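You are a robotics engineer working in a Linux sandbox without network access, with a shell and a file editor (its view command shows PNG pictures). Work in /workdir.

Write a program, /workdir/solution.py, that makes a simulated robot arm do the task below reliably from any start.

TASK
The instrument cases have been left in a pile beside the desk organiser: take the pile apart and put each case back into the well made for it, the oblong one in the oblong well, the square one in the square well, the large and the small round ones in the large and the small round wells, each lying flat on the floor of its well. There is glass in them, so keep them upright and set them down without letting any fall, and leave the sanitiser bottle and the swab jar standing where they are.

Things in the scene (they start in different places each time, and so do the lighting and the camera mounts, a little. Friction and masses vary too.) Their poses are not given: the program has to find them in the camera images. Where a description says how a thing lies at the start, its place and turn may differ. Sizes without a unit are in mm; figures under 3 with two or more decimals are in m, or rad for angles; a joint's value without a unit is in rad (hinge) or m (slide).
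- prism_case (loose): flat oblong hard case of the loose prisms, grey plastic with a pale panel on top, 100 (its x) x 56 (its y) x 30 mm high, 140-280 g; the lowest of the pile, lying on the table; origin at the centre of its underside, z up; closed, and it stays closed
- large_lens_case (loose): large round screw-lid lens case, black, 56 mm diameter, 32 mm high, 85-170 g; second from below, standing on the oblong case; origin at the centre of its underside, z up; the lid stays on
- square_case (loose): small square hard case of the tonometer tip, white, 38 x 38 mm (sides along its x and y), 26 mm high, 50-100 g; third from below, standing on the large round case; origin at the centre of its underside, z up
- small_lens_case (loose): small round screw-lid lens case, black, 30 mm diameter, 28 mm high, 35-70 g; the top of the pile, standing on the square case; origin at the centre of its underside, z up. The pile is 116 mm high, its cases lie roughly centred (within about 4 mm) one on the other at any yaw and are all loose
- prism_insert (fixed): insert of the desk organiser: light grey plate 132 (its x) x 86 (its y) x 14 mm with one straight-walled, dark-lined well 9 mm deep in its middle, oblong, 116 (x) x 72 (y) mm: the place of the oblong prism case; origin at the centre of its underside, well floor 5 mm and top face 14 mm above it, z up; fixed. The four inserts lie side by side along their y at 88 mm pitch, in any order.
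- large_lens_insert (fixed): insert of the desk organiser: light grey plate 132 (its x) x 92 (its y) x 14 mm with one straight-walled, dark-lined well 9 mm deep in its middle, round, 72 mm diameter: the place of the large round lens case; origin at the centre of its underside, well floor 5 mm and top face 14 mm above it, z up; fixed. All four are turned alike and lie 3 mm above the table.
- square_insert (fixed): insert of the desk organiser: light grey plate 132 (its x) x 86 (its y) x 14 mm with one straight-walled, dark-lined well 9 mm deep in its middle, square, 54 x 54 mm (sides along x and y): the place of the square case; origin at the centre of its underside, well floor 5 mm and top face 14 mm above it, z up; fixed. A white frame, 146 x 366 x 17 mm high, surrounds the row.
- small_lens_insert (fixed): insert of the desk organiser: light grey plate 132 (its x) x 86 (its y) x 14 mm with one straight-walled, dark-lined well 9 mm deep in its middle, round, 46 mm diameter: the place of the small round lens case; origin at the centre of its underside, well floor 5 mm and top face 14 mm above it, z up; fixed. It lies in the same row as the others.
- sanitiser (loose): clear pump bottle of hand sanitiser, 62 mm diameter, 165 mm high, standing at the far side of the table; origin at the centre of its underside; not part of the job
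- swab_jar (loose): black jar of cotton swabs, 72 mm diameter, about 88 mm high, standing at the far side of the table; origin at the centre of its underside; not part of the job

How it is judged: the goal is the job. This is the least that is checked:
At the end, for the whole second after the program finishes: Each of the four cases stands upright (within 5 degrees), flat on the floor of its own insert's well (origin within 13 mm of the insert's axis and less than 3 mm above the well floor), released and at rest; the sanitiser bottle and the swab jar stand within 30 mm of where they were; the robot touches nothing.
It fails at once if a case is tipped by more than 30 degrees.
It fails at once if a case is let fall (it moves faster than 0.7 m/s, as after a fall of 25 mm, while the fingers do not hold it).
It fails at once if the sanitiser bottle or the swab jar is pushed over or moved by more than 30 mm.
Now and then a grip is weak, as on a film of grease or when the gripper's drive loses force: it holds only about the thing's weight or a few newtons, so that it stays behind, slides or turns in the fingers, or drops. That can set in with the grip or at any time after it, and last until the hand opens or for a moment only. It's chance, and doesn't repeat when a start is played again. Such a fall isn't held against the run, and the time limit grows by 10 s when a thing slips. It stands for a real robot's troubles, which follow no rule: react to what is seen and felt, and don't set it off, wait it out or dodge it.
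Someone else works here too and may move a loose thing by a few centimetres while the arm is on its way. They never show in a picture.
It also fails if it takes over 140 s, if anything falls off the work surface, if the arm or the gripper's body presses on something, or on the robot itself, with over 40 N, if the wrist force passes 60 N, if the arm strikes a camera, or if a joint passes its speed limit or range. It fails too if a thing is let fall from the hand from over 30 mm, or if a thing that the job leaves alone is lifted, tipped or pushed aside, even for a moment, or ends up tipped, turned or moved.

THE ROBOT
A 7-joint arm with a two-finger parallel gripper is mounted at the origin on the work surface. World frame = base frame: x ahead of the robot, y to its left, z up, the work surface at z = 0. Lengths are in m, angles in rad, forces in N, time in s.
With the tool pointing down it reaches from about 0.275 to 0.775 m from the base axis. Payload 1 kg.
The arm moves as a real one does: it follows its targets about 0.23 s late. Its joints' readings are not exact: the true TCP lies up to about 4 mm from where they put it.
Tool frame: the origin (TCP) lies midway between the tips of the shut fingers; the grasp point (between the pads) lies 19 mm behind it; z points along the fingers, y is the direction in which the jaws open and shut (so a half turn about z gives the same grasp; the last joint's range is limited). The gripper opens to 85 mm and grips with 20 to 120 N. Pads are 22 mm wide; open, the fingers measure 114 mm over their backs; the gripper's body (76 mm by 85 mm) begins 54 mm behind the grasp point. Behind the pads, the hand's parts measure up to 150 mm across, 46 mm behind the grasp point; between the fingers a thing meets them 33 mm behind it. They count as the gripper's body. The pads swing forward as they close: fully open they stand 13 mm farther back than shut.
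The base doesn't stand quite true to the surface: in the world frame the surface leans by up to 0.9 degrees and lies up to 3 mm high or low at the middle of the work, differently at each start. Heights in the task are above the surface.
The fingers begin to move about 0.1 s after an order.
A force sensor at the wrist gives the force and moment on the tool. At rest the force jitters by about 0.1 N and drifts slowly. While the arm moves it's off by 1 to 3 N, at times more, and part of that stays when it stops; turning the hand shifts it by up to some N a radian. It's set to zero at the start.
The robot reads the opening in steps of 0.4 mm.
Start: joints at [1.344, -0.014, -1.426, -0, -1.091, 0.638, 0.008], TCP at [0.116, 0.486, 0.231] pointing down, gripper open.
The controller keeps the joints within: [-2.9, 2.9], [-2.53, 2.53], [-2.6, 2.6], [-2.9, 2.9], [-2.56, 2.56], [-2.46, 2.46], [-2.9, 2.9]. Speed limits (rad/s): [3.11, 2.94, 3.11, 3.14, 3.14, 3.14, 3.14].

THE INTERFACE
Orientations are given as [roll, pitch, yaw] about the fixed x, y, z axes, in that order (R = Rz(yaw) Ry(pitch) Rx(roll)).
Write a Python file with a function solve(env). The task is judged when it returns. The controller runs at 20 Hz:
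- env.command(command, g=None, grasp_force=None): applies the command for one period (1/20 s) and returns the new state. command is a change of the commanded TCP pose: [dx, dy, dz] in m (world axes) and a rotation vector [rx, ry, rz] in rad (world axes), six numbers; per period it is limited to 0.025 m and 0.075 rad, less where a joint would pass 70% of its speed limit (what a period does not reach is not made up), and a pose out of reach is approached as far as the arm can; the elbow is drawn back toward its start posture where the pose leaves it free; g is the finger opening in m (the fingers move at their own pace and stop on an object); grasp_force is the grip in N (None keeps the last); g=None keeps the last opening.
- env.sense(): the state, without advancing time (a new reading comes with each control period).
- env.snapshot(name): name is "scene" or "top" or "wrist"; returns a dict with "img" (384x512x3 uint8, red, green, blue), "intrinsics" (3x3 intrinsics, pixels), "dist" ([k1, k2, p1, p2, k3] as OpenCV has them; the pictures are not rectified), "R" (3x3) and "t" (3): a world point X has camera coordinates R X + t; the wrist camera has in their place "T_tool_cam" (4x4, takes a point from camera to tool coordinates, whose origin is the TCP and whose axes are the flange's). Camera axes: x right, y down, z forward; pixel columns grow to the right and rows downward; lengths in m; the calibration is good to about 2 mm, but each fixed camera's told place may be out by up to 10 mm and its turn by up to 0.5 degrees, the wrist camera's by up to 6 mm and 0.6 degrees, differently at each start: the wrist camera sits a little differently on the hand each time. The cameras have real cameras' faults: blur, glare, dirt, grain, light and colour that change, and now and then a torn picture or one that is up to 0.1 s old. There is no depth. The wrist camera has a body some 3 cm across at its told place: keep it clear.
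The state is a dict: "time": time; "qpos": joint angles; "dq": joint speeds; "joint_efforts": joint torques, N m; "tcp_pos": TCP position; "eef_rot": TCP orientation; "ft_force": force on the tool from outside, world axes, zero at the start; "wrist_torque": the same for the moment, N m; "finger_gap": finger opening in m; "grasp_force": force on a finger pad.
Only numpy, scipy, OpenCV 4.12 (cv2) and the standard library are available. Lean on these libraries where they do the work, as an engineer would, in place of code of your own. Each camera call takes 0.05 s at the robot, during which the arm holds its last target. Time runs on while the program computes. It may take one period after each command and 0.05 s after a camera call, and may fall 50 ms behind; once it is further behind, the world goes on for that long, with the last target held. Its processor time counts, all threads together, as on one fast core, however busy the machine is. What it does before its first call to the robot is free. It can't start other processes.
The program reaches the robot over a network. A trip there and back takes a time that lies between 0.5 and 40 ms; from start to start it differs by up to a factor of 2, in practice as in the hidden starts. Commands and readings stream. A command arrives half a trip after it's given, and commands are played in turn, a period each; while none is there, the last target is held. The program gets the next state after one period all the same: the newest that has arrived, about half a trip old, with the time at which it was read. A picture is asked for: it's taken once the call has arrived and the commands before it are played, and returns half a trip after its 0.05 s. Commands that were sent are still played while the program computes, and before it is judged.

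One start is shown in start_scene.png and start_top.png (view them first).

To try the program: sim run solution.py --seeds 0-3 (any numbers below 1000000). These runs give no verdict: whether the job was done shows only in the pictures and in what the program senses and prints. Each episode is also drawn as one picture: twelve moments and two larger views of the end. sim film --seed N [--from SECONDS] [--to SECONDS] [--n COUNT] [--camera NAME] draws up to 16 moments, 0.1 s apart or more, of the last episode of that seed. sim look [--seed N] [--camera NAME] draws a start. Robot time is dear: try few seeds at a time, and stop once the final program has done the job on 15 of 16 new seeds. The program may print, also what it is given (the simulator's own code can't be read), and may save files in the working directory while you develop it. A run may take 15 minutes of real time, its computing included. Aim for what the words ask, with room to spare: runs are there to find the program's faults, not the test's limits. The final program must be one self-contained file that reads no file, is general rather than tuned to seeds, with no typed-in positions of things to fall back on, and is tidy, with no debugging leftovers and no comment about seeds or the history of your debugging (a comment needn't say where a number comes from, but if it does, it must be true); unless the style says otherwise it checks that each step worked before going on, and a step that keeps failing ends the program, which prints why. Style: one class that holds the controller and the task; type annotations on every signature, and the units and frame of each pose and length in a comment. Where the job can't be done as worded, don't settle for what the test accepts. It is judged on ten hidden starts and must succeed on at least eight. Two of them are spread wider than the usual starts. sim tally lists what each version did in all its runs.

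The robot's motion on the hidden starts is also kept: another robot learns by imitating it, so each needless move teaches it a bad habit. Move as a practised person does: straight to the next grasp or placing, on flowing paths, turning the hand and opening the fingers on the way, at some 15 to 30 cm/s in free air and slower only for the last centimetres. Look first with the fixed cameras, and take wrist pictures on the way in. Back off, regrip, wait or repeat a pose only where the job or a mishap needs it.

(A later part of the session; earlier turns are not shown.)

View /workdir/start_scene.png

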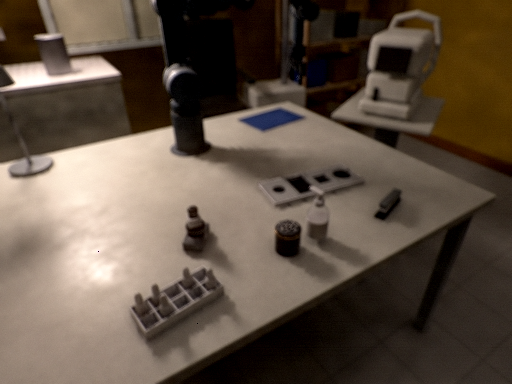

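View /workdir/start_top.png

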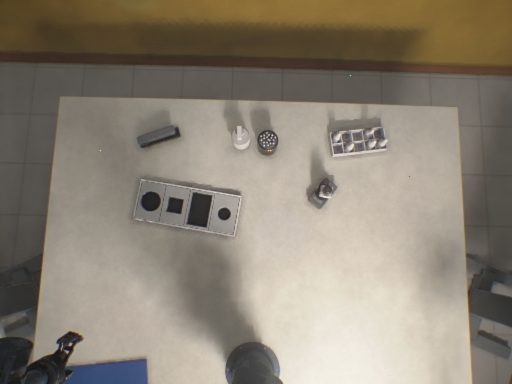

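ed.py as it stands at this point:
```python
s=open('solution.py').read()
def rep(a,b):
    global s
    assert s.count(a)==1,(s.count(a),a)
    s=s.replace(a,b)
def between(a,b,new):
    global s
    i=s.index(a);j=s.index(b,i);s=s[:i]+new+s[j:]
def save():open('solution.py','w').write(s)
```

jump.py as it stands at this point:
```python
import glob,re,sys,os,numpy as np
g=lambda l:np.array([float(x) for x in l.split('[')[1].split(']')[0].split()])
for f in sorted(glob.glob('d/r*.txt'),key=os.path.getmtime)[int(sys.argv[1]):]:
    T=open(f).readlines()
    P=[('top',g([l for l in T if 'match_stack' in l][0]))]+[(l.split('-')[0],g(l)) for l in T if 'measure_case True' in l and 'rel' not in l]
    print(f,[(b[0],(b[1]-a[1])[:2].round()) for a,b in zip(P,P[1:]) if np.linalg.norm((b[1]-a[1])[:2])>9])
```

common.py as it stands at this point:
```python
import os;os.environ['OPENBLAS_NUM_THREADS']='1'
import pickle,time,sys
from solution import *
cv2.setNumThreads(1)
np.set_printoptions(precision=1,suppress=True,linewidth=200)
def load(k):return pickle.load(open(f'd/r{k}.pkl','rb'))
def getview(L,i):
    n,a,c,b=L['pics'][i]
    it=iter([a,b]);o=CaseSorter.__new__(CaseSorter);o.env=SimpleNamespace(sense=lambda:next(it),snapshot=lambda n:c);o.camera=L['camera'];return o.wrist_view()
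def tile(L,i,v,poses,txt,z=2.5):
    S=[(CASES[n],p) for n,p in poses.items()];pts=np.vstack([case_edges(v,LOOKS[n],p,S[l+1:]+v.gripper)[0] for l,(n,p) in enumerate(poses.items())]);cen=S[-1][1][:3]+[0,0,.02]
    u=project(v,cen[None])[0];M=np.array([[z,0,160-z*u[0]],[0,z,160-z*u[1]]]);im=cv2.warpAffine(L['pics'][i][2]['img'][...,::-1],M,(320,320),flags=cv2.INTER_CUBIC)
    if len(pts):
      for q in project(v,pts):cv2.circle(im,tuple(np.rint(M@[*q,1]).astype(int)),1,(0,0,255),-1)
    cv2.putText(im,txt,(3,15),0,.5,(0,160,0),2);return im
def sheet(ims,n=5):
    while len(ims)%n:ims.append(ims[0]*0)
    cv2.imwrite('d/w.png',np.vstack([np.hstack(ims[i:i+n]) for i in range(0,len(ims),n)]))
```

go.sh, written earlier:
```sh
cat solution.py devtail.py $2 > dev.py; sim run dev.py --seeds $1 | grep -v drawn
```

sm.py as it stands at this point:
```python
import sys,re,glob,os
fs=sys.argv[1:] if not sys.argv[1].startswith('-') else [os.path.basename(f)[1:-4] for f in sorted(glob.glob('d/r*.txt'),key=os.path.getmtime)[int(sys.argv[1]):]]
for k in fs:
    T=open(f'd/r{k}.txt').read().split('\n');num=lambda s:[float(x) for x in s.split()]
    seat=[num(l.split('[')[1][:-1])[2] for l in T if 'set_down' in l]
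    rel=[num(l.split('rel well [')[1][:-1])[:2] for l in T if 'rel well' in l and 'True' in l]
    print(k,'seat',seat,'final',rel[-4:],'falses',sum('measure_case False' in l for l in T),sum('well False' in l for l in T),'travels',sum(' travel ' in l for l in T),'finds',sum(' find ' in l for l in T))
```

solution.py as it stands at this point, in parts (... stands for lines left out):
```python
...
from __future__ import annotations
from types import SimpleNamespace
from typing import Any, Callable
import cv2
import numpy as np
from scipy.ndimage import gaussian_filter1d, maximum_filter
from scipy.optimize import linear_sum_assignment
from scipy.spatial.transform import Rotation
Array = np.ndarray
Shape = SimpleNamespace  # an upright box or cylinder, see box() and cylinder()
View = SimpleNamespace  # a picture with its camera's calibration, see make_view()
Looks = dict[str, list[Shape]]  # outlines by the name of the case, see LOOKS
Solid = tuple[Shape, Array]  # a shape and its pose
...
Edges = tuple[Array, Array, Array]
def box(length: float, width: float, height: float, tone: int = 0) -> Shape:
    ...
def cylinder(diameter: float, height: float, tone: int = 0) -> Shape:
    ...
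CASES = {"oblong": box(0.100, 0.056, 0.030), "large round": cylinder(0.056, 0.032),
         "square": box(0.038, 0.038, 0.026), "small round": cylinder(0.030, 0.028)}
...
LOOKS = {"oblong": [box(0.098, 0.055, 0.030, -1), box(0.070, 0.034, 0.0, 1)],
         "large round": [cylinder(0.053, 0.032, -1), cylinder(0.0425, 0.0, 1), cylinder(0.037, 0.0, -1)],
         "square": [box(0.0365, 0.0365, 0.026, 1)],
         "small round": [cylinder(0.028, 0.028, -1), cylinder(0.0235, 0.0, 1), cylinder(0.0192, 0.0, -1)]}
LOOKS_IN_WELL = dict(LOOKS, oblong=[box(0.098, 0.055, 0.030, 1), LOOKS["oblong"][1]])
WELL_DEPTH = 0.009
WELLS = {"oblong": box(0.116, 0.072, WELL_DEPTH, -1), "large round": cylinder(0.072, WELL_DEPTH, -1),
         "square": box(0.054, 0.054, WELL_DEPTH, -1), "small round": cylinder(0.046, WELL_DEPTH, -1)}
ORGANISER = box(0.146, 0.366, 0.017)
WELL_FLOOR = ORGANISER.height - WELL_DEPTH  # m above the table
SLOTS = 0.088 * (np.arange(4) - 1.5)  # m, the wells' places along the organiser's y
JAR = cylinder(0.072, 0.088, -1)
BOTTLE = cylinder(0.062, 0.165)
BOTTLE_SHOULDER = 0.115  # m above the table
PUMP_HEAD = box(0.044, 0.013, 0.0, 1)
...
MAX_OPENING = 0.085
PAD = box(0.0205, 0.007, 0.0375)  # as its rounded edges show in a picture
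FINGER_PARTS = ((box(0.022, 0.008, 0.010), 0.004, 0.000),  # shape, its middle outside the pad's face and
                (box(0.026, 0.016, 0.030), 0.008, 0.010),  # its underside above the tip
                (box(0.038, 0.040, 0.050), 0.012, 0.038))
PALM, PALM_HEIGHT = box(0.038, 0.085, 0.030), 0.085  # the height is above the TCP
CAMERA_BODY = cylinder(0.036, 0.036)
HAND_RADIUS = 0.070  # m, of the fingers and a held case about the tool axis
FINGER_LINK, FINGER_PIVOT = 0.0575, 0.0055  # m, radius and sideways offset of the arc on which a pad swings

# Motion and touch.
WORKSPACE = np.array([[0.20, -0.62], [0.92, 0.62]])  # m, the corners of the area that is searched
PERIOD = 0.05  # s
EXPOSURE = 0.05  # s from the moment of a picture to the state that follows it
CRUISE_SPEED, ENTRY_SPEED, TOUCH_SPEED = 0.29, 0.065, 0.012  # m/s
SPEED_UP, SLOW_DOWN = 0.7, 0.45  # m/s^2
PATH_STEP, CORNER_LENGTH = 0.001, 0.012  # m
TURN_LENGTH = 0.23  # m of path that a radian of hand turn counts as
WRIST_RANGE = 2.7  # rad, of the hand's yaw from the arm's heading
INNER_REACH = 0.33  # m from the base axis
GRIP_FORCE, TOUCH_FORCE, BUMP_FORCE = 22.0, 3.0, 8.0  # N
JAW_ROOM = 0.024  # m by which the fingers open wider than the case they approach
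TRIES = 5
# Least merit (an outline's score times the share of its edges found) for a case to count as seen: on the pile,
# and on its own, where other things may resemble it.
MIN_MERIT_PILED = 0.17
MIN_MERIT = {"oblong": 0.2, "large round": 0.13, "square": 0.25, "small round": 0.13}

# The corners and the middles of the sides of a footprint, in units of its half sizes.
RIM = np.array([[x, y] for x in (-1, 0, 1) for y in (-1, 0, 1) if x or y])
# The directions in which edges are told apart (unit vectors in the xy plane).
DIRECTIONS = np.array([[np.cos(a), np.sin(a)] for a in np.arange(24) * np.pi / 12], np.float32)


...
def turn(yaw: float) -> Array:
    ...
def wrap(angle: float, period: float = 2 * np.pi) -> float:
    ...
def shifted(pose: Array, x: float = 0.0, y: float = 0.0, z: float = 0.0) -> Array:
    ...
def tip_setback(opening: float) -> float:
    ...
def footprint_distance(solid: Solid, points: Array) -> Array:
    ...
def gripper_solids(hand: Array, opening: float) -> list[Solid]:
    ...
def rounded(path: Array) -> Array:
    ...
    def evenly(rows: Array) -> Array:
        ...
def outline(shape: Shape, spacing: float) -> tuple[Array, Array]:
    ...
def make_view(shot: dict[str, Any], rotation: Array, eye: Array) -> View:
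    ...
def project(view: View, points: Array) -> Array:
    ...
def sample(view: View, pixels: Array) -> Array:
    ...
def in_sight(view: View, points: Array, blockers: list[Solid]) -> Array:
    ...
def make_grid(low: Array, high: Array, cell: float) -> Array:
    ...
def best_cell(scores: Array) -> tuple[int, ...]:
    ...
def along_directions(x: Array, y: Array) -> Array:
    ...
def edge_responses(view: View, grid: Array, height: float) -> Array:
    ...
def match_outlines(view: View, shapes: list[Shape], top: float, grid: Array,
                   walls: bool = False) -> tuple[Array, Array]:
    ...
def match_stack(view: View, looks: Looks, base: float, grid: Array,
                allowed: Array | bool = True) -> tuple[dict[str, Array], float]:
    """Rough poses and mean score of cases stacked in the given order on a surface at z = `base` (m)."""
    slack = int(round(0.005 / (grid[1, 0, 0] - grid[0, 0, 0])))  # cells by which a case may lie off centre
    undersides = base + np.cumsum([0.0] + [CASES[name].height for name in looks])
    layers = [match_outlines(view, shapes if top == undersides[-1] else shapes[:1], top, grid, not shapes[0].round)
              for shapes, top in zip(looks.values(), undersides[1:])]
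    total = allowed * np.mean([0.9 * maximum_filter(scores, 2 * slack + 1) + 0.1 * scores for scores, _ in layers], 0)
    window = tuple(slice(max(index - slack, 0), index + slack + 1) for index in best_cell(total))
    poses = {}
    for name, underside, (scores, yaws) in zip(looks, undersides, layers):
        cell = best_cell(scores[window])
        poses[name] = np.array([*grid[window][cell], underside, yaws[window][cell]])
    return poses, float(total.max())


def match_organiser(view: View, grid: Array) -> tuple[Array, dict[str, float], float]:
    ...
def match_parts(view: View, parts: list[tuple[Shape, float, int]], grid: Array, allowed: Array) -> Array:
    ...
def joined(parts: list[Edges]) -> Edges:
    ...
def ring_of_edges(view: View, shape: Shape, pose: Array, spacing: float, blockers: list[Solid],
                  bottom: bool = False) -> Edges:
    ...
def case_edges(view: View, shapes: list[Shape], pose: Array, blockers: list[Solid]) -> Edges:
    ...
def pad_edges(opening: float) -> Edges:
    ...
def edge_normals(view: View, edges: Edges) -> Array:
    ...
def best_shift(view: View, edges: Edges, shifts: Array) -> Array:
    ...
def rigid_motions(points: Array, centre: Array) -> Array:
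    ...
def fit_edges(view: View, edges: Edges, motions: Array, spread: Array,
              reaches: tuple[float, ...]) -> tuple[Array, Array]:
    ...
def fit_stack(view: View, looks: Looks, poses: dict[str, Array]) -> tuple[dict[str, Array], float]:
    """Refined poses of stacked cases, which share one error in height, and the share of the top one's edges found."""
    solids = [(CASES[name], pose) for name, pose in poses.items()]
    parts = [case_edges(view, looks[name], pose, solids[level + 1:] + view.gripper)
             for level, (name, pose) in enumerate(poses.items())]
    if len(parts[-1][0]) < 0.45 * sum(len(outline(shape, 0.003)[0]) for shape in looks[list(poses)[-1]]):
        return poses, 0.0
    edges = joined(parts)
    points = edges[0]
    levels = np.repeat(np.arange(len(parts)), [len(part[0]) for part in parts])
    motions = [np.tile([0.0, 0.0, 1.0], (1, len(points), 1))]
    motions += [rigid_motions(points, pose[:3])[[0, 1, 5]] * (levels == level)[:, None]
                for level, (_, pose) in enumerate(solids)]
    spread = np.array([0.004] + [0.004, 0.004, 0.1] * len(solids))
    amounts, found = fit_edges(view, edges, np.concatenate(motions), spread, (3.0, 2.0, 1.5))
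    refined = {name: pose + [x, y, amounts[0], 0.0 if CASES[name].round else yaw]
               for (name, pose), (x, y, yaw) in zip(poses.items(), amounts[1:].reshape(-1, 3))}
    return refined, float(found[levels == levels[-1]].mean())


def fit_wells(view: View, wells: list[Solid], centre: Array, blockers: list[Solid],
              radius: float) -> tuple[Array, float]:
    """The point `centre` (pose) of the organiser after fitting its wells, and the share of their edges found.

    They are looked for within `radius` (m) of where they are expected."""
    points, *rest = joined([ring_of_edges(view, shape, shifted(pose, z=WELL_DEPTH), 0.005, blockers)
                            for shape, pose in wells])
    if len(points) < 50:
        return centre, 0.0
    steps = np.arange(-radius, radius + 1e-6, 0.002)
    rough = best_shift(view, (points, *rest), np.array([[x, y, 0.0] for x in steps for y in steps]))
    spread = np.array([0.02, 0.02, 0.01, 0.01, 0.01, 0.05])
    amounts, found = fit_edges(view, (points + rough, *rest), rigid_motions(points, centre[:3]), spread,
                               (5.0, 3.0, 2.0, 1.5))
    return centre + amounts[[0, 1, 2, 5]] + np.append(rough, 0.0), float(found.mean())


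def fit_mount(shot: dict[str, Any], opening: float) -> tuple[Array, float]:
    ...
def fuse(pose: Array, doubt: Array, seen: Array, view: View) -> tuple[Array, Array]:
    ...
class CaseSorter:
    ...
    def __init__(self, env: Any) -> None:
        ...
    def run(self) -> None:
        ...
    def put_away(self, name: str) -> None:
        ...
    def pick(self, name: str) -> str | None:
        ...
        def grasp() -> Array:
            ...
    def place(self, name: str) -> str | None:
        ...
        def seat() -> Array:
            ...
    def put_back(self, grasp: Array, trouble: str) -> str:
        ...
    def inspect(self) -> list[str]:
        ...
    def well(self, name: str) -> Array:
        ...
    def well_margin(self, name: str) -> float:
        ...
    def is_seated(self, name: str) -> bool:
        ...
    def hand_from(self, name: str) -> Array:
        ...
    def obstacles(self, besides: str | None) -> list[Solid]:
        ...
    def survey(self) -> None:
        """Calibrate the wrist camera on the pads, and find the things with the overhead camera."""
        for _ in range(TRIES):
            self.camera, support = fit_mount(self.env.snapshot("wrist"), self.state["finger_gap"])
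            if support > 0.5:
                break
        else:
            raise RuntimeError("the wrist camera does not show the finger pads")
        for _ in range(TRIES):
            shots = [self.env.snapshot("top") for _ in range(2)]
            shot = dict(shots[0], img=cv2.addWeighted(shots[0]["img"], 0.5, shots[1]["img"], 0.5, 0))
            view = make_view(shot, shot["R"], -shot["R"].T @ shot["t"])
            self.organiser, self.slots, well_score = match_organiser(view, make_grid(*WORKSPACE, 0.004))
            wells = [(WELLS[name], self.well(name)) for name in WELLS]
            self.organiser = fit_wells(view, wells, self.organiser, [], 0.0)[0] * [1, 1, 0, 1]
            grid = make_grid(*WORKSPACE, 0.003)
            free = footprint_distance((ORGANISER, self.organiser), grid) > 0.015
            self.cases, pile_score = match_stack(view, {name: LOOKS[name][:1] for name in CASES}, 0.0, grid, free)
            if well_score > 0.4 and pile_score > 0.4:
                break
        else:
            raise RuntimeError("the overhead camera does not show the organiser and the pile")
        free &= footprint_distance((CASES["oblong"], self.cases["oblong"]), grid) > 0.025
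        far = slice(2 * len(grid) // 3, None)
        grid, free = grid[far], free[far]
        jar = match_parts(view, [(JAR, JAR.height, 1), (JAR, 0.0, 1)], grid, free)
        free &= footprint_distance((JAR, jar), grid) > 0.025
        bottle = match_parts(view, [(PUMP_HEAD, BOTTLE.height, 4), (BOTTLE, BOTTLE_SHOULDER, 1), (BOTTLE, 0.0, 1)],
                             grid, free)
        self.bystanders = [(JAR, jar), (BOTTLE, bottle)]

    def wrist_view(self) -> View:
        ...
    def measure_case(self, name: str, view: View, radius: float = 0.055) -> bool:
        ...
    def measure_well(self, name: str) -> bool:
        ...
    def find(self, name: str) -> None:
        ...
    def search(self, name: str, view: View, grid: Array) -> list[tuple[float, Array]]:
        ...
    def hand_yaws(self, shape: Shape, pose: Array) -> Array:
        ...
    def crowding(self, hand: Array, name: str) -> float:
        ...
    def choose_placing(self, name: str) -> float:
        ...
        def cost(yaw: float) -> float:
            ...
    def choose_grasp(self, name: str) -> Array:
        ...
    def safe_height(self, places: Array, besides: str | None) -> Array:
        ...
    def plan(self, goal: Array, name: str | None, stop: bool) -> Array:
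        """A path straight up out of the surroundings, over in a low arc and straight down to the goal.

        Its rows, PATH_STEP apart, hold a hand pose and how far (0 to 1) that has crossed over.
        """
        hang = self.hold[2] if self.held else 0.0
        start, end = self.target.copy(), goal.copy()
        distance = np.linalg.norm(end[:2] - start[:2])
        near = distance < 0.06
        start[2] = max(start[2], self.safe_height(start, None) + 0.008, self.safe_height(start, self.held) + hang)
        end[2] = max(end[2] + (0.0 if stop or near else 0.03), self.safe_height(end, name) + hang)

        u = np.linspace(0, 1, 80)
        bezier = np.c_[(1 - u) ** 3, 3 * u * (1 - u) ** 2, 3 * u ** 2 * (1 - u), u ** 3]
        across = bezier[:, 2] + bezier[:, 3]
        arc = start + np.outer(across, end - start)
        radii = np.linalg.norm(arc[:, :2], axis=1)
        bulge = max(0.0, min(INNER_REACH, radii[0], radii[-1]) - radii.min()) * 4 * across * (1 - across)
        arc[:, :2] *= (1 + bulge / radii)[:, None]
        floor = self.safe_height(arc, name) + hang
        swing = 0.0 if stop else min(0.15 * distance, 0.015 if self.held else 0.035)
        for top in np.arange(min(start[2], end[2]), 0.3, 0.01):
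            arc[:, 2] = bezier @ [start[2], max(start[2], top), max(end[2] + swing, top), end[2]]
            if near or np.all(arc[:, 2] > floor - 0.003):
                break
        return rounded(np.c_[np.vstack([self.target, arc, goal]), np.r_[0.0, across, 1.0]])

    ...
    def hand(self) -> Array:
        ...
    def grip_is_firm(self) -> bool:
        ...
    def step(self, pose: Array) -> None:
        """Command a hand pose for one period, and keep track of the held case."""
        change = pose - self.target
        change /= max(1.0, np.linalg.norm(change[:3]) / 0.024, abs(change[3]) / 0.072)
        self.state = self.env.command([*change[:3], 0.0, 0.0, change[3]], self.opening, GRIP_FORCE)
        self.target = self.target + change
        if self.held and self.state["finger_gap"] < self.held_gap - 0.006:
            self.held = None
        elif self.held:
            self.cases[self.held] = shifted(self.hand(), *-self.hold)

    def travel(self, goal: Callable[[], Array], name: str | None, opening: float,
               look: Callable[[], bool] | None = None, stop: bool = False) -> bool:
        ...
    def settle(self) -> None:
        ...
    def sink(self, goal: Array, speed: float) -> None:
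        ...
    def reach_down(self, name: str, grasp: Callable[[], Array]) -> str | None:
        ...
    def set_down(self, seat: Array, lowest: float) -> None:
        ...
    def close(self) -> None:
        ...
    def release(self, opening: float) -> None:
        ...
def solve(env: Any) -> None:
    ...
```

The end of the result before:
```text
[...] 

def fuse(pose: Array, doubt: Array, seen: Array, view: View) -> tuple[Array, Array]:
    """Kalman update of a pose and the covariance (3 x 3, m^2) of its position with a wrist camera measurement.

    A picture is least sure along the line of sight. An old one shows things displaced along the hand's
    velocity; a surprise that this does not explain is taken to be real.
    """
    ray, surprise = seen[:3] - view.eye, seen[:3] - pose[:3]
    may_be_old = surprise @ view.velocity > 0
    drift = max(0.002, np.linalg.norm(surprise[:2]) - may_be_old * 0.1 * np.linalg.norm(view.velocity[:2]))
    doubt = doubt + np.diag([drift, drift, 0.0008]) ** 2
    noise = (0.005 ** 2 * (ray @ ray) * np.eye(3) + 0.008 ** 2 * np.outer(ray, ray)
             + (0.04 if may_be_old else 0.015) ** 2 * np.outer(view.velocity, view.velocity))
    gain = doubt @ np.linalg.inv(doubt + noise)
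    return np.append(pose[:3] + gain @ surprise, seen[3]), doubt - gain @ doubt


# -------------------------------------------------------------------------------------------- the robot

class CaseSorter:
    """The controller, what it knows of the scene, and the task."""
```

```bash
cd /workdir; python3 - <<'E'
from ed import *
rep("        floor = self.safe_height(arc, name) + hang","        floor = self.safe_height(arc, self.held) + hang")
rep("slice(max(index - slack, 0), index + slack + 1)","slice(max(index - slack - 1, 0), index + slack + 2)")
rep("            self.cases, pile_score = match_stack(view, {name: LOOKS[name][:1] for name in CASES}, 0.0, grid, free)\n","            lids = {name: LOOKS[name][:1] for name in CASES}\n            in_reach = np.linalg.norm(grid, axis=2) < OUTER_REACH\n            self.cases, pile_score = match_stack(view, lids, 0.0, grid, free & in_reach)\n")
rep("pile_score > 0.4","pile_score > 0.36")
rep("INNER_REACH = 0.33  # m from the base axis","INNER_REACH, OUTER_REACH = 0.33, 0.775  # m from the base axis")
rep("            self.held = None\n        elif","            self.held = None\n        elif")
save()
E
sed -n '470,$p' solution.py; for k in 24125_41 24288_44 24766_42 09372_99; do grep -B2 "measure_case False" d/r$k.txt | grep -v "^--" | cut -c1-100 | paste - - - | awk '{$1=$1};1' | tail -4; done
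```

```text

    def __init__(self, env: Any) -> None:
        self.env = env
        self.state: dict[str, Any] = env.sense()
        self.target = np.append(self.state["tcp_pos"], self.state["eef_rot"][2])  # commanded hand pose
        self.opening = MAX_OPENING  # m, commanded
        self.camera = np.zeros(3)  # m, the wrist camera's place in the tool frame
        self.organiser = np.zeros(4)  # pose
        self.organiser_doubt = np.diag([0.012, 0.012, 0.005]) ** 2  # m^2, covariance of its position
        self.slots: dict[str, float] = {}  # m, each well's place along the organiser's y
        self.cases: dict[str, Array] = {}  # poses
        self.doubts = {name: np.diag([0.012, 0.012, 0.004]) ** 2 for name in CASES}  # m^2, as above
        self.table = 0.0  # m, z of the table at the pile
        self.pile = list(CASES)  # the cases that are still piled as they were found, from below
        self.bystanders: list[Solid] = []
        self.held: str | None = None
        self.hold = np.zeros(3)  # m, see hand_from(), for the held case
        self.held_gap = 0.0  # m, the opening read on gripping it

    # --- the task

    def run(self) -> None:
        """Put every case into its well, top one first, and see that they are all still there at the end."""
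        self.survey()
        pending = list(reversed(CASES))
        for _ in range(TRIES):
            for name in pending:
                self.put_away(name)
            pending = self.inspect()
            if not pending:
                print("All four cases are in their wells.")
                return
        raise RuntimeError(f"these cases do not stay in their wells: {', '.join(pending)}")

    def put_away(self, name: str) -> None:
        """Bring one case into its well, looking for it anew after each mishap."""
        for _ in range(TRIES):
            trouble = self.pick(name) or self.place(name)
            if not trouble:
                return
            print(f"{self.state['time']:.1f} s, {name} case: {trouble}.")
            self.find(name)
        raise RuntimeError(f"the {name} case is still not in its well after {TRIES} tries")

    def pick(self, name: str) -> str | None:
        """Go to the case, measuring it on the way, and grip it. Returns what went wrong, if anything."""
        shape = CASES[name]
        width = 2 * shape.half[1]
        planned = self.choose_grasp(name)
        height = planned[2] - self.cases[name][2]
        self.doubts[name] = self.doubts[name] + np.diag([0.005, 0.005, 0.001]) ** 2

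        def grasp() -> Array:
            pose = self.cases[name]
            twist = 0.0 if shape.round else wrap(pose[3] - planned[3], shape.symmetry)
            return np.array([*pose[:2], pose[2] + height, planned[3] + twist])

        for _ in range(TRIES):
            self.travel(lambda: shifted(grasp(), z=shape.height - height + 0.008), name, width + JAW_ROOM,
                        lambda: self.measure_case(name, self.wrist_view()))
            expected = grasp()
            if not any(self.measure_case(name, self.wrist_view()) for _ in range(2)):
                return "it is not seen standing upright where it was"
            if np.linalg.norm((grasp() - expected) * [1, 1, 0, shape.half[0]]) < 0.008:
                break
        else:
            return "it is seen in a new place each time"

        trouble = self.reach_down(name, grasp)
        if trouble:
            return trouble
        self.close()
        gap = self.state["finger_gap"]
        if abs(gap - width) > 0.005 or not self.grip_is_firm():
            trouble = f"the grip is bad ({1000 * gap:.0f} mm, {self.state['grasp_force']:.0f} N)"
            self.release(width + JAW_ROOM)
            return trouble
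        self.held, self.held_gap = name, gap
        self.hold = self.hand_from(name) * [1, 0, 1]
        if name in self.pile:
            self.pile.remove(name)
        return None

    def place(self, name: str) -> str | None:
        """Carry the held case to its well, set it down and let go. Returns what went wrong, if anything."""
        shape = CASES[name]
        planned = self.choose_placing(name)

        def seat() -> Array:
            twist = 0.0 if shape.round else wrap(self.organiser[3] - planned, shape.symmetry)
            return shifted(np.append(self.well(name)[:3], planned + twist), *self.hold)

        for _ in range(TRIES):
            lifted_from = self.target
            if not self.travel(lambda: shifted(seat(), z=0.020), name, 0.0, lambda: self.measure_well(name)):
                return self.put_back(lifted_from, "the grip gave way")
            if not any(self.measure_well(name) for _ in range(3)):
                return self.put_back(lifted_from, "its well cannot be made out")
            self.set_down(seat(), self.well(name)[2] + WELL_DEPTH - tip_setback(self.held_gap))
            if not self.held:
                return "it slipped from the fingers"
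            stands_high = self.hand()[2] - seat()[2] > WELL_DEPTH / 2
            on_rim = stands_high and self.measure_case(name, self.wrist_view()) and self.well_margin(name) < 0.003
            if not on_rim:
                break
            self.hold[:2] = self.hand_from(name)[:2]  # allow for how it now lies in the hand
        self.release(self.held_gap + 0.014)
        self.cases[name][2], self.doubts[name] = self.well(name)[2], np.eye(3) * 0.004 ** 2
        if self.measure_case(name, self.wrist_view()) and not self.is_seated(name):
            return "it does not stand on the floor of its well"
        return None

    def put_back(self, grasp: Array, trouble: str) -> str:
        """Return a case that is still in the fingers to the hand pose it was lifted from. Returns the trouble."""
        if self.held and np.linalg.norm((grasp - self.target)[:2]) > 0.01:
            self.travel(lambda: shifted(grasp, z=0.020), self.held, 0.0)
        self.set_down(grasp, grasp[2] - 0.004)
        if not self.held:
            return "it slipped from the fingers"
        self.release(self.held_gap + JAW_ROOM)
        return trouble

    def inspect(self) -> list[str]:
        """Withdraw to above the organiser and return the cases that are not in their wells."""
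        lookout = np.array([*(self.organiser[:2] + self.target[:2]) / 2, self.organiser[2] + 0.13, self.target[3]])
        self.travel(lambda: lookout, None, self.opening, stop=True)
        doubtful = list(reversed(CASES))
        for _ in range(2):
            view = self.wrist_view()
            doubtful = [name for name in doubtful if not (self.measure_case(name, view) and self.is_seated(name))]
            if not doubtful:
                break
        for name in doubtful:
            self.find(name)
        return [name for name in doubtful if not self.is_seated(name)]

    # --- the scene

    def well(self, name: str) -> Array:
        """Pose of the floor of a case's well."""
        return shifted(self.organiser, 0.0, self.slots[name], WELL_FLOOR)

    def well_margin(self, name: str) -> float:
        """The least room (m) between the case, as last seen, and the wall of its well; negative if it overlaps."""
        pose = self.cases[name]
        rim = outline(CASES[name], 0.004)[0] @ turn(pose[3]).T + pose[:3]
        return -float(footprint_distance((WELLS[name], self.well(name)), rim).max())

    def is_seated(self, name: str) -> bool:
        """Whether the case, as last seen, stands within its well and down on the floor."""
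        return bool(self.well_margin(name) > -0.001 and self.cases[name][2] - self.well(name)[2] < 0.006)

    def hand_from(self, name: str) -> Array:
        """The TCP (m) as seen from a case's origin, along the axes of the hand's pose."""
        return (self.hand() - self.cases[name])[:3] @ turn(self.target[3])

    def obstacles(self, besides: str | None) -> list[Solid]:
        """Everything known on the table but one case."""
        cases = [(CASES[name], pose) for name, pose in self.cases.items() if name != besides]
        return cases + self.bystanders + [(ORGANISER, self.organiser)]

    def survey(self) -> None:
        """Calibrate the wrist camera on the pads, and find the things with the overhead camera."""
        for _ in range(TRIES):
            self.camera, support = fit_mount(self.env.snapshot("wrist"), self.state["finger_gap"])
            if support > 0.5:
                break
        else:
            raise RuntimeError("the wrist camera does not show the finger pads")
        for _ in range(TRIES):
            shots = [self.env.snapshot("top") for _ in range(2)]
            shot = dict(shots[0], img=cv2.addWeighted(shots[0]["img"], 0.5, shots[1]["img"], 0.5, 0))
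            view = make_view(shot, shot["R"], -shot["R"].T @ shot["t"])
            self.organiser, self.slots, well_score = match_organiser(view, make_grid(*WORKSPACE, 0.004))
            wells = [(WELLS[name], self.well(name)) for name in WELLS]
            self.organiser = fit_wells(view, wells, self.organiser, [], 0.0)[0] * [1, 1, 0, 1]
            grid = make_grid(*WORKSPACE, 0.003)
            free = footprint_distance((ORGANISER, self.organiser), grid) > 0.015
            lids = {name: LOOKS[name][:1] for name in CASES}
            in_reach = np.linalg.norm(grid, axis=2) < OUTER_REACH
            self.cases, pile_score = match_stack(view, lids, 0.0, grid, free & in_reach)
            if well_score > 0.4 and pile_score > 0.36:
                break
        else:
            raise RuntimeError("the overhead camera does not show the organiser and the pile")
        free &= footprint_distance((CASES["oblong"], self.cases["oblong"]), grid) > 0.025
        far = slice(2 * len(grid) // 3, None)
        grid, free = grid[far], free[far]
        jar = match_parts(view, [(JAR, JAR.height, 1), (JAR, 0.0, 1)], grid, free)
        free &= footprint_distance((JAR, jar), grid) > 0.025
        bottle = match_parts(view, [(PUMP_HEAD, BOTTLE.height, 4), (BOTTLE, BOTTLE_SHOULDER, 1), (BOTTLE, 0.0, 1)],
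                             grid, free)
        self.bystanders = [(JAR, jar), (BOTTLE, bottle)]

    def wrist_view(self) -> View:
        """A wrist picture, with the hand's velocity (m/s) and the gripper's solids at its moment."""
        before = self.env.sense()
        shot = self.env.snapshot("wrist")
        self.state = after = self.env.sense()
        span = max(after["time"] - before["time"], EXPOSURE)
        velocity = (after["tcp_pos"] - before["tcp_pos"]) / span
        first, last = Rotation.from_euler("xyz", [before["eef_rot"], after["eef_rot"]])
        tool = (Rotation.from_rotvec((first * last.inv()).as_rotvec() * EXPOSURE / span) * last).as_matrix()
        tcp = after["tcp_pos"] - EXPOSURE * velocity
        view = make_view(shot, (tool @ shot["T_tool_cam"][:3, :3]).T, tcp + tool @ self.camera)
        view.velocity = velocity
        view.gripper = gripper_solids(np.append(tcp, np.arctan2(tool[1, 0], tool[0, 0])), after["finger_gap"])
        return view

    def measure_case(self, name: str, view: View, radius: float = 0.055) -> bool:
        """Look for the case near its known place; if it is on the pile, for the pile within `radius` (m)."""
        piled, centre = name in self.pile, self.cases[name][:2]
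        sunk = not piled and footprint_distance((WELLS[name], self.well(name)), centre) < 0
        looks = {each: (LOOKS_IN_WELL if sunk else LOOKS)[each] for each in (self.pile if piled else [name])}
        radius, cell = (radius, 0.0015) if piled else (0.016 if sunk else 0.03, 0.001)
        base = self.cases[next(iter(looks))][2]
        rough, score = match_stack(view, looks, base, make_grid(centre - radius, centre + radius, cell))
        poses, support = fit_stack(view, looks, rough)
        if score * support < (MIN_MERIT_PILED if piled else MIN_MERIT[name]):
            return False
        for each, pose in poses.items():
            self.cases[each], self.doubts[each] = fuse(self.cases[each], self.doubts[each], pose, view)
        if piled:
            self.table = self.cases[self.pile[0]][2]
        return True

    def measure_well(self, name: str) -> bool:
        """Fit the wells in a wrist picture, taking the case's own well as the anchor. Returns whether they fit."""
        view = self.wrist_view()
        blockers = view.gripper + [(CASES[each], pose) for each, pose in self.cases.items()]
        wells = [(WELLS[each], self.well(each)) for each in WELLS]
        seen, support = fit_wells(view, wells, self.well(name), blockers, 0.003 + 2 * np.sqrt(self.organiser_doubt[0, 0]))
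        if support < 0.6:
            return False
        floor, self.organiser_doubt = fuse(self.well(name), self.organiser_doubt, seen, view)
        self.organiser = shifted(floor, 0.0, -self.slots[name], -WELL_FLOOR)
        return True

    def find(self, name: str) -> None:
        """Look from above, and ever more widely, for a case that may have gone astray."""
        centre = self.cases[name][:2].copy()
        best = (0.0, self.cases[name])
        for height, radius in ((0.05, 0.07), (0.12, 0.14), (0.18, 0.22)):
            lookout = np.array([*centre, self.safe_height(centre, name) + height, self.target[3]])
            lookout = shifted(lookout, x=-radius / 3)
            self.travel(lambda: lookout, None, 2 * CASES[name].half[1] + JAW_ROOM, stop=True)
            view = self.wrist_view()
            if name in self.pile and self.measure_case(name, view, radius):
                return
            sightings = self.search(name, view, make_grid(centre - radius, centre + radius, 0.0015))
            best = max([best, *sightings], key=lambda sighting: sighting[0])
            if best[0] > 1.3 * MIN_MERIT[name]:
                break
        if best[0] < MIN_MERIT[name]:
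            raise RuntimeError(f"the {name} case is nowhere to be seen standing upright")
        self.cases[name], self.doubts[name] = best[1], np.eye(3) * 0.003 ** 2
        self.pile = [each for each in self.pile if each != name]

    def search(self, name: str, view: View, grid: Array) -> list[tuple[float, Array]]:
        """Merit and pose of the case's best likeness within the grid, for each surface that it may stand on."""
        off_organiser = footprint_distance((ORGANISER, self.organiser), grid)
        off_wells = np.min([footprint_distance((WELLS[each], self.well(each)), grid) for each in WELLS], axis=0)
        surfaces = [(self.table, off_organiser > 0, LOOKS),
                    (self.organiser[2] + ORGANISER.height, off_organiser < 0.01, LOOKS),
                    (self.organiser[2] + WELL_FLOOR, off_wells < 0, LOOKS_IN_WELL)]
        surfaces += [(pose[2] + CASES[other].height, footprint_distance((CASES[other], pose), grid) < 0.005, LOOKS)
                     for other, pose in self.cases.items() if other != name]
        sightings = []
        for base, allowed, looks in surfaces:
            if allowed.any():
                rough, score = match_stack(view, {name: looks[name]}, base, grid, allowed)
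                poses, support = fit_stack(view, looks, rough)
                sightings.append((score * support, poses[name]))
        return sightings

    # --- choosing grasps and paths

    def hand_yaws(self, shape: Shape, pose: Array) -> Array:
        """The hand yaws within the wrist's range at which the pads lie along the sides of a case at this pose."""
        step, yaw = (np.pi / 8, self.organiser[3]) if shape.round else (shape.symmetry, pose[3])
        yaws = wrap(yaw, step) + step * np.arange(-12, 13)
        return yaws[np.abs(yaws - np.arctan2(pose[1], pose[0])) < WRIST_RANGE]

    def crowding(self, hand: Array, name: str) -> float:
        """A cost, comparable to radians of turn, for the open hand and its camera coming close to other things."""
        camera = shifted(hand, self.camera[0], -self.camera[1], -self.camera[2] - CAMERA_BODY.height / 2)
        parts = gripper_solids(hand, 2 * CASES[name].half[1] + JAW_ROOM) + [(CAMERA_BODY, camera)]
        points = np.vstack([(RIM * shape.half) @ turn(pose[3]).T[:2] + pose[:3] for shape, pose in parts])
        cost = 0.0
        for shape, pose in self.obstacles(name):
            low = points[points[:, 2] < pose[2] + shape.height + 0.002]
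            wanted = 0.020 if shape is JAR or shape is BOTTLE else 0.004
            cost += max(0.0, wanted - footprint_distance((shape, pose), low).min(initial=1.0)) / 0.002
        return cost

    def choose_placing(self, name: str) -> float:
        """The hand yaw at the held case's well with little turning and room for the hand."""
        well = self.well(name)

        def cost(yaw: float) -> float:
            hand = np.array([*well[:2], well[2] + self.hold[2], yaw])
            return abs(yaw - self.target[3]) + 0.3 * abs(yaw - well[3]) + self.crowding(hand, name)

        return min(self.hand_yaws(CASES[name], well), key=cost)

    def choose_grasp(self, name: str) -> Array:
        """The hand pose at the case with little turning before and after it and room for the fingers."""
        shape, pose = CASES[name], self.cases[name]
        low = pose[2] + shape.height / 2 - tip_setback(2 * shape.half[1])
        options = []
        for yaw in self.hand_yaws(shape, pose):
            cost = 0.3 * abs(yaw - self.target[3]) + abs(yaw - self.organiser[3])
            for raised in (0.0, 0.005):
                hand = np.array([*pose[:2], low + raised, yaw])
                options.append((cost + 200 * raised + self.crowding(hand, name), hand))
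        return min(options, key=lambda option: option[0])[1]

    def safe_height(self, places: Array, besides: str | None) -> Array:
        """The lowest z (m) at which the finger tips or a held case pass safely over places (... x 2 or more)."""
        heights = [np.where(footprint_distance((shape, pose), places) < HAND_RADIUS, pose[2] + shape.height, self.table)
                   for shape, pose in self.obstacles(besides)]
        return np.max(heights, axis=0) + 0.012

    def plan(self, goal: Array, name: str | None, stop: bool) -> Array:
        """A path straight up out of the surroundings, over in a low arc and straight down to the goal.

        Its rows, PATH_STEP apart, hold a hand pose and how far (0 to 1) that has crossed over.
        """
        hang = self.hold[2] if self.held else 0.0
        start, end = self.target.copy(), goal.copy()
        distance = np.linalg.norm(end[:2] - start[:2])
        near = distance < 0.06
        start[2] = max(start[2], self.safe_height(start, None) + 0.008, self.safe_height(start, self.held) + hang)
        end[2] = max(end[2] + (0.0 if stop or near else 0.03), self.safe_height(end, name) + hang)

        u = np.linspace(0, 1, 80)
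        bezier = np.c_[(1 - u) ** 3, 3 * u * (1 - u) ** 2, 3 * u ** 2 * (1 - u), u ** 3]
        across = bezier[:, 2] + bezier[:, 3]
        arc = start + np.outer(across, end - start)
        radii = np.linalg.norm(arc[:, :2], axis=1)
        bulge = max(0.0, min(INNER_REACH, radii[0], radii[-1]) - radii.min()) * 4 * across * (1 - across)
        arc[:, :2] *= (1 + bulge / radii)[:, None]
        floor = self.safe_height(arc, self.held) + hang
        swing = 0.0 if stop else min(0.15 * distance, 0.015 if self.held else 0.035)
        for top in np.arange(min(start[2], end[2]), 0.3, 0.01):
            arc[:, 2] = bezier @ [start[2], max(start[2], top), max(end[2] + swing, top), end[2]]
            if near or np.all(arc[:, 2] > floor - 0.003):
                break
        return rounded(np.c_[np.vstack([self.target, arc, goal]), np.r_[0.0, across, 1.0]])

    # --- motion

    def hand(self) -> Array:
        """The hand pose as read."""
        return np.append(self.state["tcp_pos"], self.target[3] + wrap(self.state["eef_rot"][2] - self.target[3]))

    def grip_is_firm(self) -> bool:
        """Whether the pads press about as hard as they were told to."""
        return bool(self.state["grasp_force"] > GRIP_FORCE / 2)

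    def step(self, pose: Array) -> None:
        """Command a hand pose for one period, and keep track of the held case."""
        change = pose - self.target
        change /= max(1.0, np.linalg.norm(change[:3]) / 0.024, abs(change[3]) / 0.072)
        self.state = self.env.command([*change[:3], 0.0, 0.0, change[3]], self.opening, GRIP_FORCE)
        self.target = self.target + change
        if self.held and self.state["finger_gap"] < self.held_gap - 0.006:
            self.held = None
        elif self.held:
            self.cases[self.held] = shifted(self.hand(), *-self.hold)

    def travel(self, goal: Callable[[], Array], name: str | None, opening: float,
               look: Callable[[], bool] | None = None, stop: bool = False) -> bool:
        """Fly to a hand pose that may change on the way, arriving downward and under way unless told to `stop`.

        `name` is the case that is fetched or carried, `opening` (m) is set once the fingers are clear, and
        `look` is called on the way in until it succeeds. Returns False, early, if a held case is lost or if its
        grip gives way while it is still being lifted.
        """
        planned, carrying = goal(), self.held
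        path = self.plan(planned, name, stop)
        left = PATH_STEP * (len(path) - 1)
        looks = [distance for distance in (0.14, 0.08) if look and distance < left - 0.04]
        end_speed = 0.01 if stop else ENTRY_SPEED
        speed, correction = 0.0, np.zeros(4)
        while left > 0:
            speed = min(speed + SPEED_UP * PERIOD, CRUISE_SPEED, np.sqrt(end_speed ** 2 + 2 * SLOW_DOWN * left))
            left = max(left - speed * PERIOD, 0.0)
            *pose, share = path[-1 - round(left / PATH_STEP)]
            if share > 0.02:
                self.opening = opening
            correction += 0.25 * (goal() - planned - correction)
            self.step(pose + share * correction)
            if carrying and not self.held:
                return False
            if carrying and share < 0.02 and not self.grip_is_firm():
                self.settle()
                return False
            if looks and left <= looks[0]:
                looks = [] if look() else looks[1:]
        if stop:
            self.settle()
        return True

    def settle(self) -> None:
        """Hold the target until the arm has caught up with it."""
        for _ in range(12):
            if np.linalg.norm(self.hand()[:3] - self.target[:3]) < 0.003:
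                return
            self.step(self.target)

    def sink(self, goal: Array, speed: float) -> None:
        """One period of going down at `speed` (m/s) while closing in on the goal's x, y and yaw."""
        pose = self.target + 0.4 * (goal - self.target)
        pose[2] = self.target[2] - speed * PERIOD
        self.step(pose)

    def reach_down(self, name: str, grasp: Callable[[], Array]) -> str | None:
        """Lower the open fingers round a case to a hand pose, with a last look while the arm catches up.

        Returns what went wrong, if anything.
        """
        goal, free_force, looked = grasp(), self.state["ft_force"][2], False
        for _ in range(60):
            left = self.target[2] - goal[2]
            self.sink(goal, min(ENTRY_SPEED, np.sqrt(2 * SLOW_DOWN * abs(left)), left / PERIOD))
            if self.state["ft_force"][2] - free_force > BUMP_FORCE:
                self.step(shifted(self.hand(), z=0.005))
                return "the fingers met something on the way down"
            if not looked and self.target[2] - goal[2] < 1e-6:
                looked = True
                self.measure_case(name, self.wrist_view())
                miss = np.linalg.norm((grasp() - goal)[:2])
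                if miss > 0.010:
                    return "it is not between the fingers"
                if miss > 0.003:
                    goal[:2] = grasp()[:2]
            if looked and self.hand()[2] - goal[2] < 0.005 and np.linalg.norm((self.hand() - goal)[:2]) < 0.002:
                return None
        return "the arm cannot get to it"

    def set_down(self, seat: Array, lowest: float) -> None:
        """Lower the held case towards the hand pose `seat` until it is felt to stand, or is lost.

        A case that touches early may hang askew, so it is then pressed somewhat harder, which levels it.
        One in a weak grip slides without being felt, so the TCP goes no lower than z = `lowest` (m).
        """
        forces = [self.state["ft_force"][2]]
        touched = False
        for _ in range(70):
            if not self.held or self.hand()[2] < lowest + 0.0018:
                return
            speed = np.clip(0.0 if touched else 2.6 * (self.target[2] - seat[2]), TOUCH_SPEED, ENTRY_SPEED)
            self.sink(seat, min(speed, (self.target[2] - lowest) / PERIOD))
            push = self.state["ft_force"][2] - np.median(forces[-12:])
            touched = push > TOUCH_FORCE
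            if push > (TOUCH_FORCE if self.hand()[2] - seat[2] < WELL_DEPTH / 2 else BUMP_FORCE):
                self.step(np.array([*self.target[:2], self.hand()[2], self.target[3]]))
                return
            if not touched:
                forces.append(self.state["ft_force"][2])

    def close(self) -> None:
        """Shut the fingers and wait until they stand still."""
        self.opening = 0.0
        for count in range(25):
            gap = self.state["finger_gap"]
            self.step(self.target)
            if count > 3 and gap - self.state["finger_gap"] < 0.0005:
                return

    def release(self, opening: float) -> None:
        """Open the fingers to `opening` (m); should they jam against something, ease them off it."""
        self.held, self.opening = None, min(opening, MAX_OPENING)
        shut = self.state["finger_gap"]
        for _ in range(10):
            self.step(self.target)
            if self.state["finger_gap"] > self.opening - 0.004:
                return
        self.opening = (shut + self.state["finger_gap"]) / 2


def solve(env: Any) -> None:
    """Do the task, or print why it cannot be done."""
    cv2.setNumThreads(1)
    try:
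        CaseSorter(env).run()
    except RuntimeError as reason:
        print(f"Stopped: {reason}.")
match_stack pic 3 [611.5 282. 88. 0. ] q=0.36 23ms fit_stack pic 3 [611. 281.9 87.7 0. ] q=0.38 4ms 2.62-2.62 measure_case False small round [608. 277. 88. 0.]
match_stack pic 10 [ 615.8 284.8 60.3 1099.6] q=0.37 20ms fit_stack pic 10 [ 614.8 285. 60.4 1043.4] q=0.34 4ms 10.09-10.09 measure_case False square [ 615.3 278.3 60.2 1083.6]
match_stack pic 10 [ 600.8 226.7 62.9 1099.6] q=0.26 20ms fit_stack pic 10 [ 600.8 226.7 62.9 1099.6] q=0.00 4ms 10.23-10.23 measure_case False square [601.8 223.2 63. 814.9]
match_stack pic 11 [591.8 253.7 62.9 942.5] q=0.31 20ms fit_stack pic 11 [591.8 253.7 62.9 942.5] q=0.00 4ms 10.50-10.50 measure_case False square [601.8 223.2 63. 814.9]
match_stack pic 21 [ 432.1 -163.9 0.3 2899.9] q=0.34 16ms fit_stack pic 21 [ 432.1 -163.9 0.3 2899.9] q=0.00 4ms 24.57-24.57 measure_case False oblong [ 434.6 -161.4 0.3 2967.4]
match_stack pic 22 [ 454.6 -177.4 0.3 60.4] q=0.33 16ms fit_stack pic 22 [ 454.6 -177.4 0.3 60.4] q=0.00 4ms 24.84-24.84 measure_case False oblong [ 434.6 -161.4 0.3 2967.4]
match_stack pic 25 [462.6 144.4 26.7 0. ] q=0.33 17ms fit_stack pic 25 [463.1 143.8 29. 0. ] q=0.36 8ms 24.06-24.06 measure_case False large round [483.1 152.9 26.5 0. ]
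match_stack pic 31 [ 535.9 -206.8 7.8 0. ] q=0.22 2ms fit_stack pic 31 [ 537.2 -207.2 8.9 0. ] q=0.47 0ms 30.82-30.82 measure_case False large round [ 536.9 -206.8 7.8 4.4] rel well [ 0.2 0.2 0. -0
match_stack pic 44 [ 536. -132.3 7.3 0. ] q=0.24 10ms fit_stack pic 44 [ 536.2 -132.7 8.3 0. ] q=0.34 4ms 47.04-47.04 measure_case False small round [ 537. -119.3 7.3 -2.6] rel well [ 0.2 0.2 -0.9 -7
match_stack pic 45 [ 536. -131.3 7.3 0. ] q=0.24 1ms fit_stack pic 45 [ 535.9 -131.7 7.5 0. ] q=0.30 8ms 47.12-47.12 measure_case False small round [ 537. -119.3 7.3 -2.6] rel well [ 0.2 0.2 -0.9 -7
```

```bash
cd /workdir; python3 - <<'E'
from ed import *
between("    def sink","    def reach_down",'''    def sink(self, goal: Array, speed: float) -> None:
        """One period of closing in on the goal's x, y and yaw and, once nearly over it, going down at `speed` (m/s)."""
        aside = np.linalg.norm((goal - self.target)[:2])
        pose = self.target + (goal - self.target) * min(0.4, 0.004 / max(aside, 1e-6))
        pose[2] = self.target[2] - (speed * PERIOD if aside < 0.005 else 0.0)
        self.step(pose)

''')
between("        shut = self.state","def solve",'''        shut = self.state["finger_gap"]
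        for count in range(25):
            gap = self.state["finger_gap"]
            self.step(self.target)
            if self.state["finger_gap"] > self.opening - 0.005:
                return
            if count > 5 and self.state["finger_gap"] - gap < 0.0005:
                break
        self.opening = (shut + self.state["finger_gap"]) / 2


''')
rep('''                looks = [] if look() else looks[1:]
''','''                behind_hand = (goal() - self.hand())[:3] @ turn(self.hand()[3])[:, 0] < -0.05
                looks = [] if not behind_hand and look() else looks[1:]
''')
rep("[2] < 0.006)","[2] < 0.007)")
rep('''        seen, support = fit_wells(view, wells, self.well(name), blockers, 0.003 + 2 * np.sqrt(self.organiser_doubt[0, 0]))
''','''        radius = 0.003 + 2 * np.sqrt(self.organiser_doubt.diagonal().max())
        seen, support = fit_wells(view, wells, self.well(name), blockers, radius)
''')
rep('''of its well"
        return None''','''of its well"
        return None  # if the picture was unclear, inspect() decides''')
rep('''    They are looked for within `radius` (m) of where they are expected."""''','''    They are looked for within `radius` (m) of where they are expected.
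    """''')
rep('''# Motion and touch.
WORKSPACE = np.array([[0.20, -0.62], [0.92, 0.62]])  # m, the corners of the area that is searched
''','''# Motion and touch.
''')
rep('''# Least merit''','''
# Vision.
WORKSPACE = np.array([[0.20, -0.62], [0.92, 0.62]])  # m, the corners of the area that is searched
# Least merit''')
rep('''"small round": 0.13}

# The corners and the middles of the sides of a footprint, in units of its half sizes.
RIM = np.array([[x, y] for x in (-1, 0, 1) for y in (-1, 0, 1) if x or y])
''','''"small round": 0.13}
''')
rep('''a pad swings
''','''a pad swings
# The corners and the middles of the sides of a part's footprint, in units of its half sizes.
RIM = np.array([[x, y] for x in (-1, 0, 1) for y in (-1, 0, 1) if x or y])
''')
rep("        far = slice(2 * len(grid) // 3, None)\n","        far = slice(2 * len(grid) // 3, None)  # the jar and the bottle stand at the far side of the table\n")
rep('''share one error in height, and the share of the top one's edges found."""''','''share one error in height, and the share of the top one's edges found."""''')
save()
E
awk 'length>120' solution.py; sh go.sh 25-28; python3 sm.py -4; python3 jump.py -4
```

```text
seed 25: ran (30.47 s, 0.56 s of it while the program computed)
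  peaks (forces smoothed over 0.04 s; joint_speed as a share of its limit): {'wrist_N': 18.14, 'joint_speed': 0.39}
  printed:
    All four cases are in their wells.
    log 48759_13
seed 26: ran (33.3 s, 0.33 s of it while the program computed)
  peaks (forces smoothed over 0.04 s; joint_speed as a share of its limit): {'wrist_N': 17.54, 'joint_speed': 0.34}
  printed:
    All four cases are in their wells.
    log 49353_10
seed 27: ran (30.29 s, 0.32 s of it while the program computed)
  peaks (forces smoothed over 0.04 s; joint_speed as a share of its limit): {'wrist_N': 15.14, 'joint_speed': 0.5}
  printed:
    All four cases are in their wells.
    log 48975_9
seed 28: ran (30.73 s, 0.53 s of it while the program computed)
  peaks (forces smoothed over 0.04 s; joint_speed as a share of its limit): {'wrist_N': 16.77, 'joint_speed': 0.34}
  printed:
    All four cases are in their wells.
    log 49148_12
4 run
48759_13 seat [-1.1, -0.8, -0.5, -0.8] final [[0.9, 0.1], [-0.1, 0.1], [0.4, 0.7], [1.2, 0.8]] falses 0 0 travels 9 finds 0
48975_9 seat [-1.0, -2.4, -3.3, -3.7] final [[-0.1, 0.2], [1.0, -0.7], [0.6, -5.0], [-0.6, -0.9]] falses 0 0 travels 9 finds 0
49148_12 seat [-0.7, -1.6, 0.1, -1.3] final [[0.3, -1.5], [0.5, -3.3], [1.0, -0.6], [-0.5, 0.2]] falses 3 0 travels 10 finds 0
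49353_10 seat [1.2, 1.0, -0.5, 0.4] final [[-1.8, 0.5], [-1.5, 0.3], [-1.4, 0.6], [-3.0, 0.5]] falses 2 0 travels 9 finds 0
d/r48759_13.txt []
d/r48975_9.txt []
d/r49148_12.txt [('4.26', array([  6., -12.]))]
d/r49353_10.txt [('3.64', array([ 11., -10.]))]
```

```bash
cd /workdir; grep -vE "match_|travel" d/r48975_9.txt | tail -52 | cut -c1-125; grep -vE "match_" d/r49148_12.txt | head -22 | cut -c1-120; python3 - <<'E'
from common import *
for k in('48975_9','48759_13','49148_12'):
    S=load(k)['steps']
    print([ (round(b[0]['time'],1),round(b[0]['ft_force'][2]-S[i-12][0]['ft_force'][2],1)) for i,(a,b) in enumerate(zip(S,S[1:])) if a[2]==0 and b[2]>0])
E
```

```text
      fit_wells pic 13 [ 620.1 -181.4    5.9  -73.8] q=0.98 4ms
11.63-11.72 measure_well True [ 620.4 -180.9    7.5  -73.8]
11.72-13.22 set_down None above seat [ 0.1  0.3 -2.4 -0. ]
13.22-13.42 release None 
      fit_stack pic 14 [ 621.7 -181.     6.7 1478.9] q=0.84 0ms
13.49-13.49 measure_case True square [ 621.7 -181.     6.8 1478.9] rel well [   1.2   -0.1   -0.8 1552.7]
10.10-13.49 place None 
      fit_stack pic 15 [656.6  61.6  29.3   0. ] q=0.58 8ms
14.38-14.38 measure_case True large round [656.6  59.4  29.9   0. ]
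      fit_stack pic 16 [658.1  71.9  21.1   0. ] q=0.90 8ms
15.06-15.06 measure_case True large round [657.2  65.8  29.7   0. ]
      fit_stack pic 17 [656.5  57.8  31.2   0. ] q=0.77 4ms
15.68-15.68 measure_case True large round [656.3  57.9  30.4   0. ]
15.06-16.23 reach_down None goal [656.3  57.9  42.1 -73.8] off [-0.2  1.9 -1.5  0.4]
16.23-16.63 close None gap 55.1 F 23.2
13.49-16.63 pick None 
      fit_wells pic 18 [ 613.6 -270.4    8.   -77.1] q=0.68 3ms
17.68-17.76 measure_well True [ 613.9 -268.7    7.7  -77.1]
      fit_wells pic 19 [ 614.3 -274.8    8.5  -73.7] q=0.72 7ms
18.41-18.49 measure_well True [ 614.  -273.7    8.2  -73.7]
18.49-20.04 set_down None above seat [ 0.2  0.3 -3.3 -0. ]
20.04-20.24 release None 
      fit_stack pic 20 [ 615.3 -273.6    6.6    0. ] q=0.55 5ms
20.32-20.32 measure_case True large round [ 615.3 -273.6    6.8    0. ] rel well [ 1.3  0.1 -1.4 73.7]
16.63-20.32 place None 
      fit_stack pic 21 [ 655.9   63.2   -2.4 2097.1] q=0.48 4ms
21.55-21.55 measure_case True oblong [ 656.1   63.3   -0.9 2097.1]
      fit_stack pic 22 [ 656.3   62.5   -2.5 2093.1] q=0.58 4ms
22.28-22.28 measure_case True oblong [ 656.2   61.7   -1.3 2093.1]
      fit_stack pic 23 [ 655.4   60.3    0.2 2089.7] q=0.77 4ms
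22.87-22.87 measure_case True oblong [ 655.4   60.5   -0.7 2089.7]
22.28-23.02 reach_down None goal [  655.4    60.5    10.  -1051.9] off [0.3 1.3 3.6 6.3]
23.02-23.42 close None gap 55.5 F 26.5
20.32-23.42 pick None 
      fit_wells pic 24 [ 606.4 -358.5    4.7  -79.3] q=0.83 4ms
25.02-25.09 measure_well True [ 606.8 -360.2    6.8  -79.3]
      fit_wells pic 25 [ 607.8 -356.6    6.2  -75.5] q=0.99 1ms
25.74-25.82 measure_well True [ 607.8 -356.8    6.6  -75.5]
25.82-27.42 set_down None above seat [-0.2  0.1 -3.7 -0.4]
27.42-27.62 release None 
      fit_stack pic 26 [ 607.3 -356.8    5.1 3064.6] q=0.72 4ms
27.70-27.70 measure_case True oblong [ 607.4 -356.8    5.3 3064.6] rel well [  -0.4   -0.1   -1.4 3140.1]
23.42-27.70 place None 
      fit_stack pic 27 [627.8 -92.3   5.    0. ] q=0.74 4ms
28.98-28.98 measure_case True small round [627.6 -93.3   6.6   0. ] rel well [-0.1  0.2 -0.  75.5]
      fit_stack pic 27 [ 622.3 -182.4    6.4 1485.8] q=0.75 0ms
28.98-28.98 measure_case True square [ 622.1 -181.9    6.6 1485.8] rel well [   1.    -0.7   -0.1 1561.3]
      fit_stack pic 27 [ 614.9 -274.2    6.5    0. ] q=0.64 0ms
28.98-28.98 measure_case True large round [ 615.  -274.     6.7    0. ] rel well [ 0.6 -5.   0.  75.5]
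      fit_stack pic 27 [ 606.8 -358.2    2.7 3069.2] q=0.87 4ms
28.98-28.98 measure_case True oblong [ 607.2 -357.6    4.6 3069.2] rel well [  -0.6   -0.9   -2.  3144.7]
27.70-28.98 inspect [] 
      fit_mount pic 0 [  75.3   19.9 -145.4] q=0.93 38ms
      fit_wells pic 2 [ 543.2  176.7   -4.8 -179.5] q=1.00 4ms
0.00-0.00 survey None 
      fit_stack pic 3 [ 604.6 -112.7   90.5    0. ] q=0.47 12ms
3.45-3.45 measure_case False small round [ 599. -101.   88.    0.]
      fit_stack pic 4 [ 610.5 -111.6   92.1    0. ] q=0.21 8ms
3.77-3.77 measure_case False small round [ 599. -101.   88.    0.]
0.00-4.17 travel True 
      fit_stack pic 5 [ 604.6 -113.2   88.     0. ] q=0.82 12ms
4.26-4.26 measure_case True small round [ 604.5 -113.    88.2    0. ]
4.26-4.51 travel True 
      fit_stack pic 6 [ 604.7 -113.4   89.1    0. ] q=0.79 11ms
4.59-4.59 measure_case True small round [ 604.5 -113.2   88.9    0. ]
      fit_stack pic 7 [ 604.  -112.7   87.     0. ] q=0.64 8ms
5.07-5.07 measure_case True small round [ 604.3 -112.8   88.4    0. ]
4.59-5.17 reach_down None goal [ 604.3 -112.8  101.9 -179.5] off [0.3 0.2 5.  0. ]
5.17-5.57 close None gap 28.9 F 22.6
0.00-5.57 pick None 
5.57-7.02 travel True 
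      fit_wells pic 8 [ 540.7  119.7    9.4 -193.4] q=0.96 8ms
7.02-7.09 measure_well True [ 540.6  119.9    9.  -193.4]
7.09-8.54 set_down None above seat [ 0.2  0.4 -0.7 -0. ]
[(7.6, np.float64(13.7)), (13.3, np.float64(15.3)), (20.1, np.float64(10.3)), (27.5, np.float64(11.7))]
[(8.6, np.float64(13.3)), (15.4, np.float64(14.8)), (21.9, np.float64(16.4)), (27.7, np.float64(17.7))]
[(8.6, np.float64(16.0)), (14.7, np.float64(17.6)), (20.6, np.float64(16.4)), (27.8, np.float64(6.2))]
```

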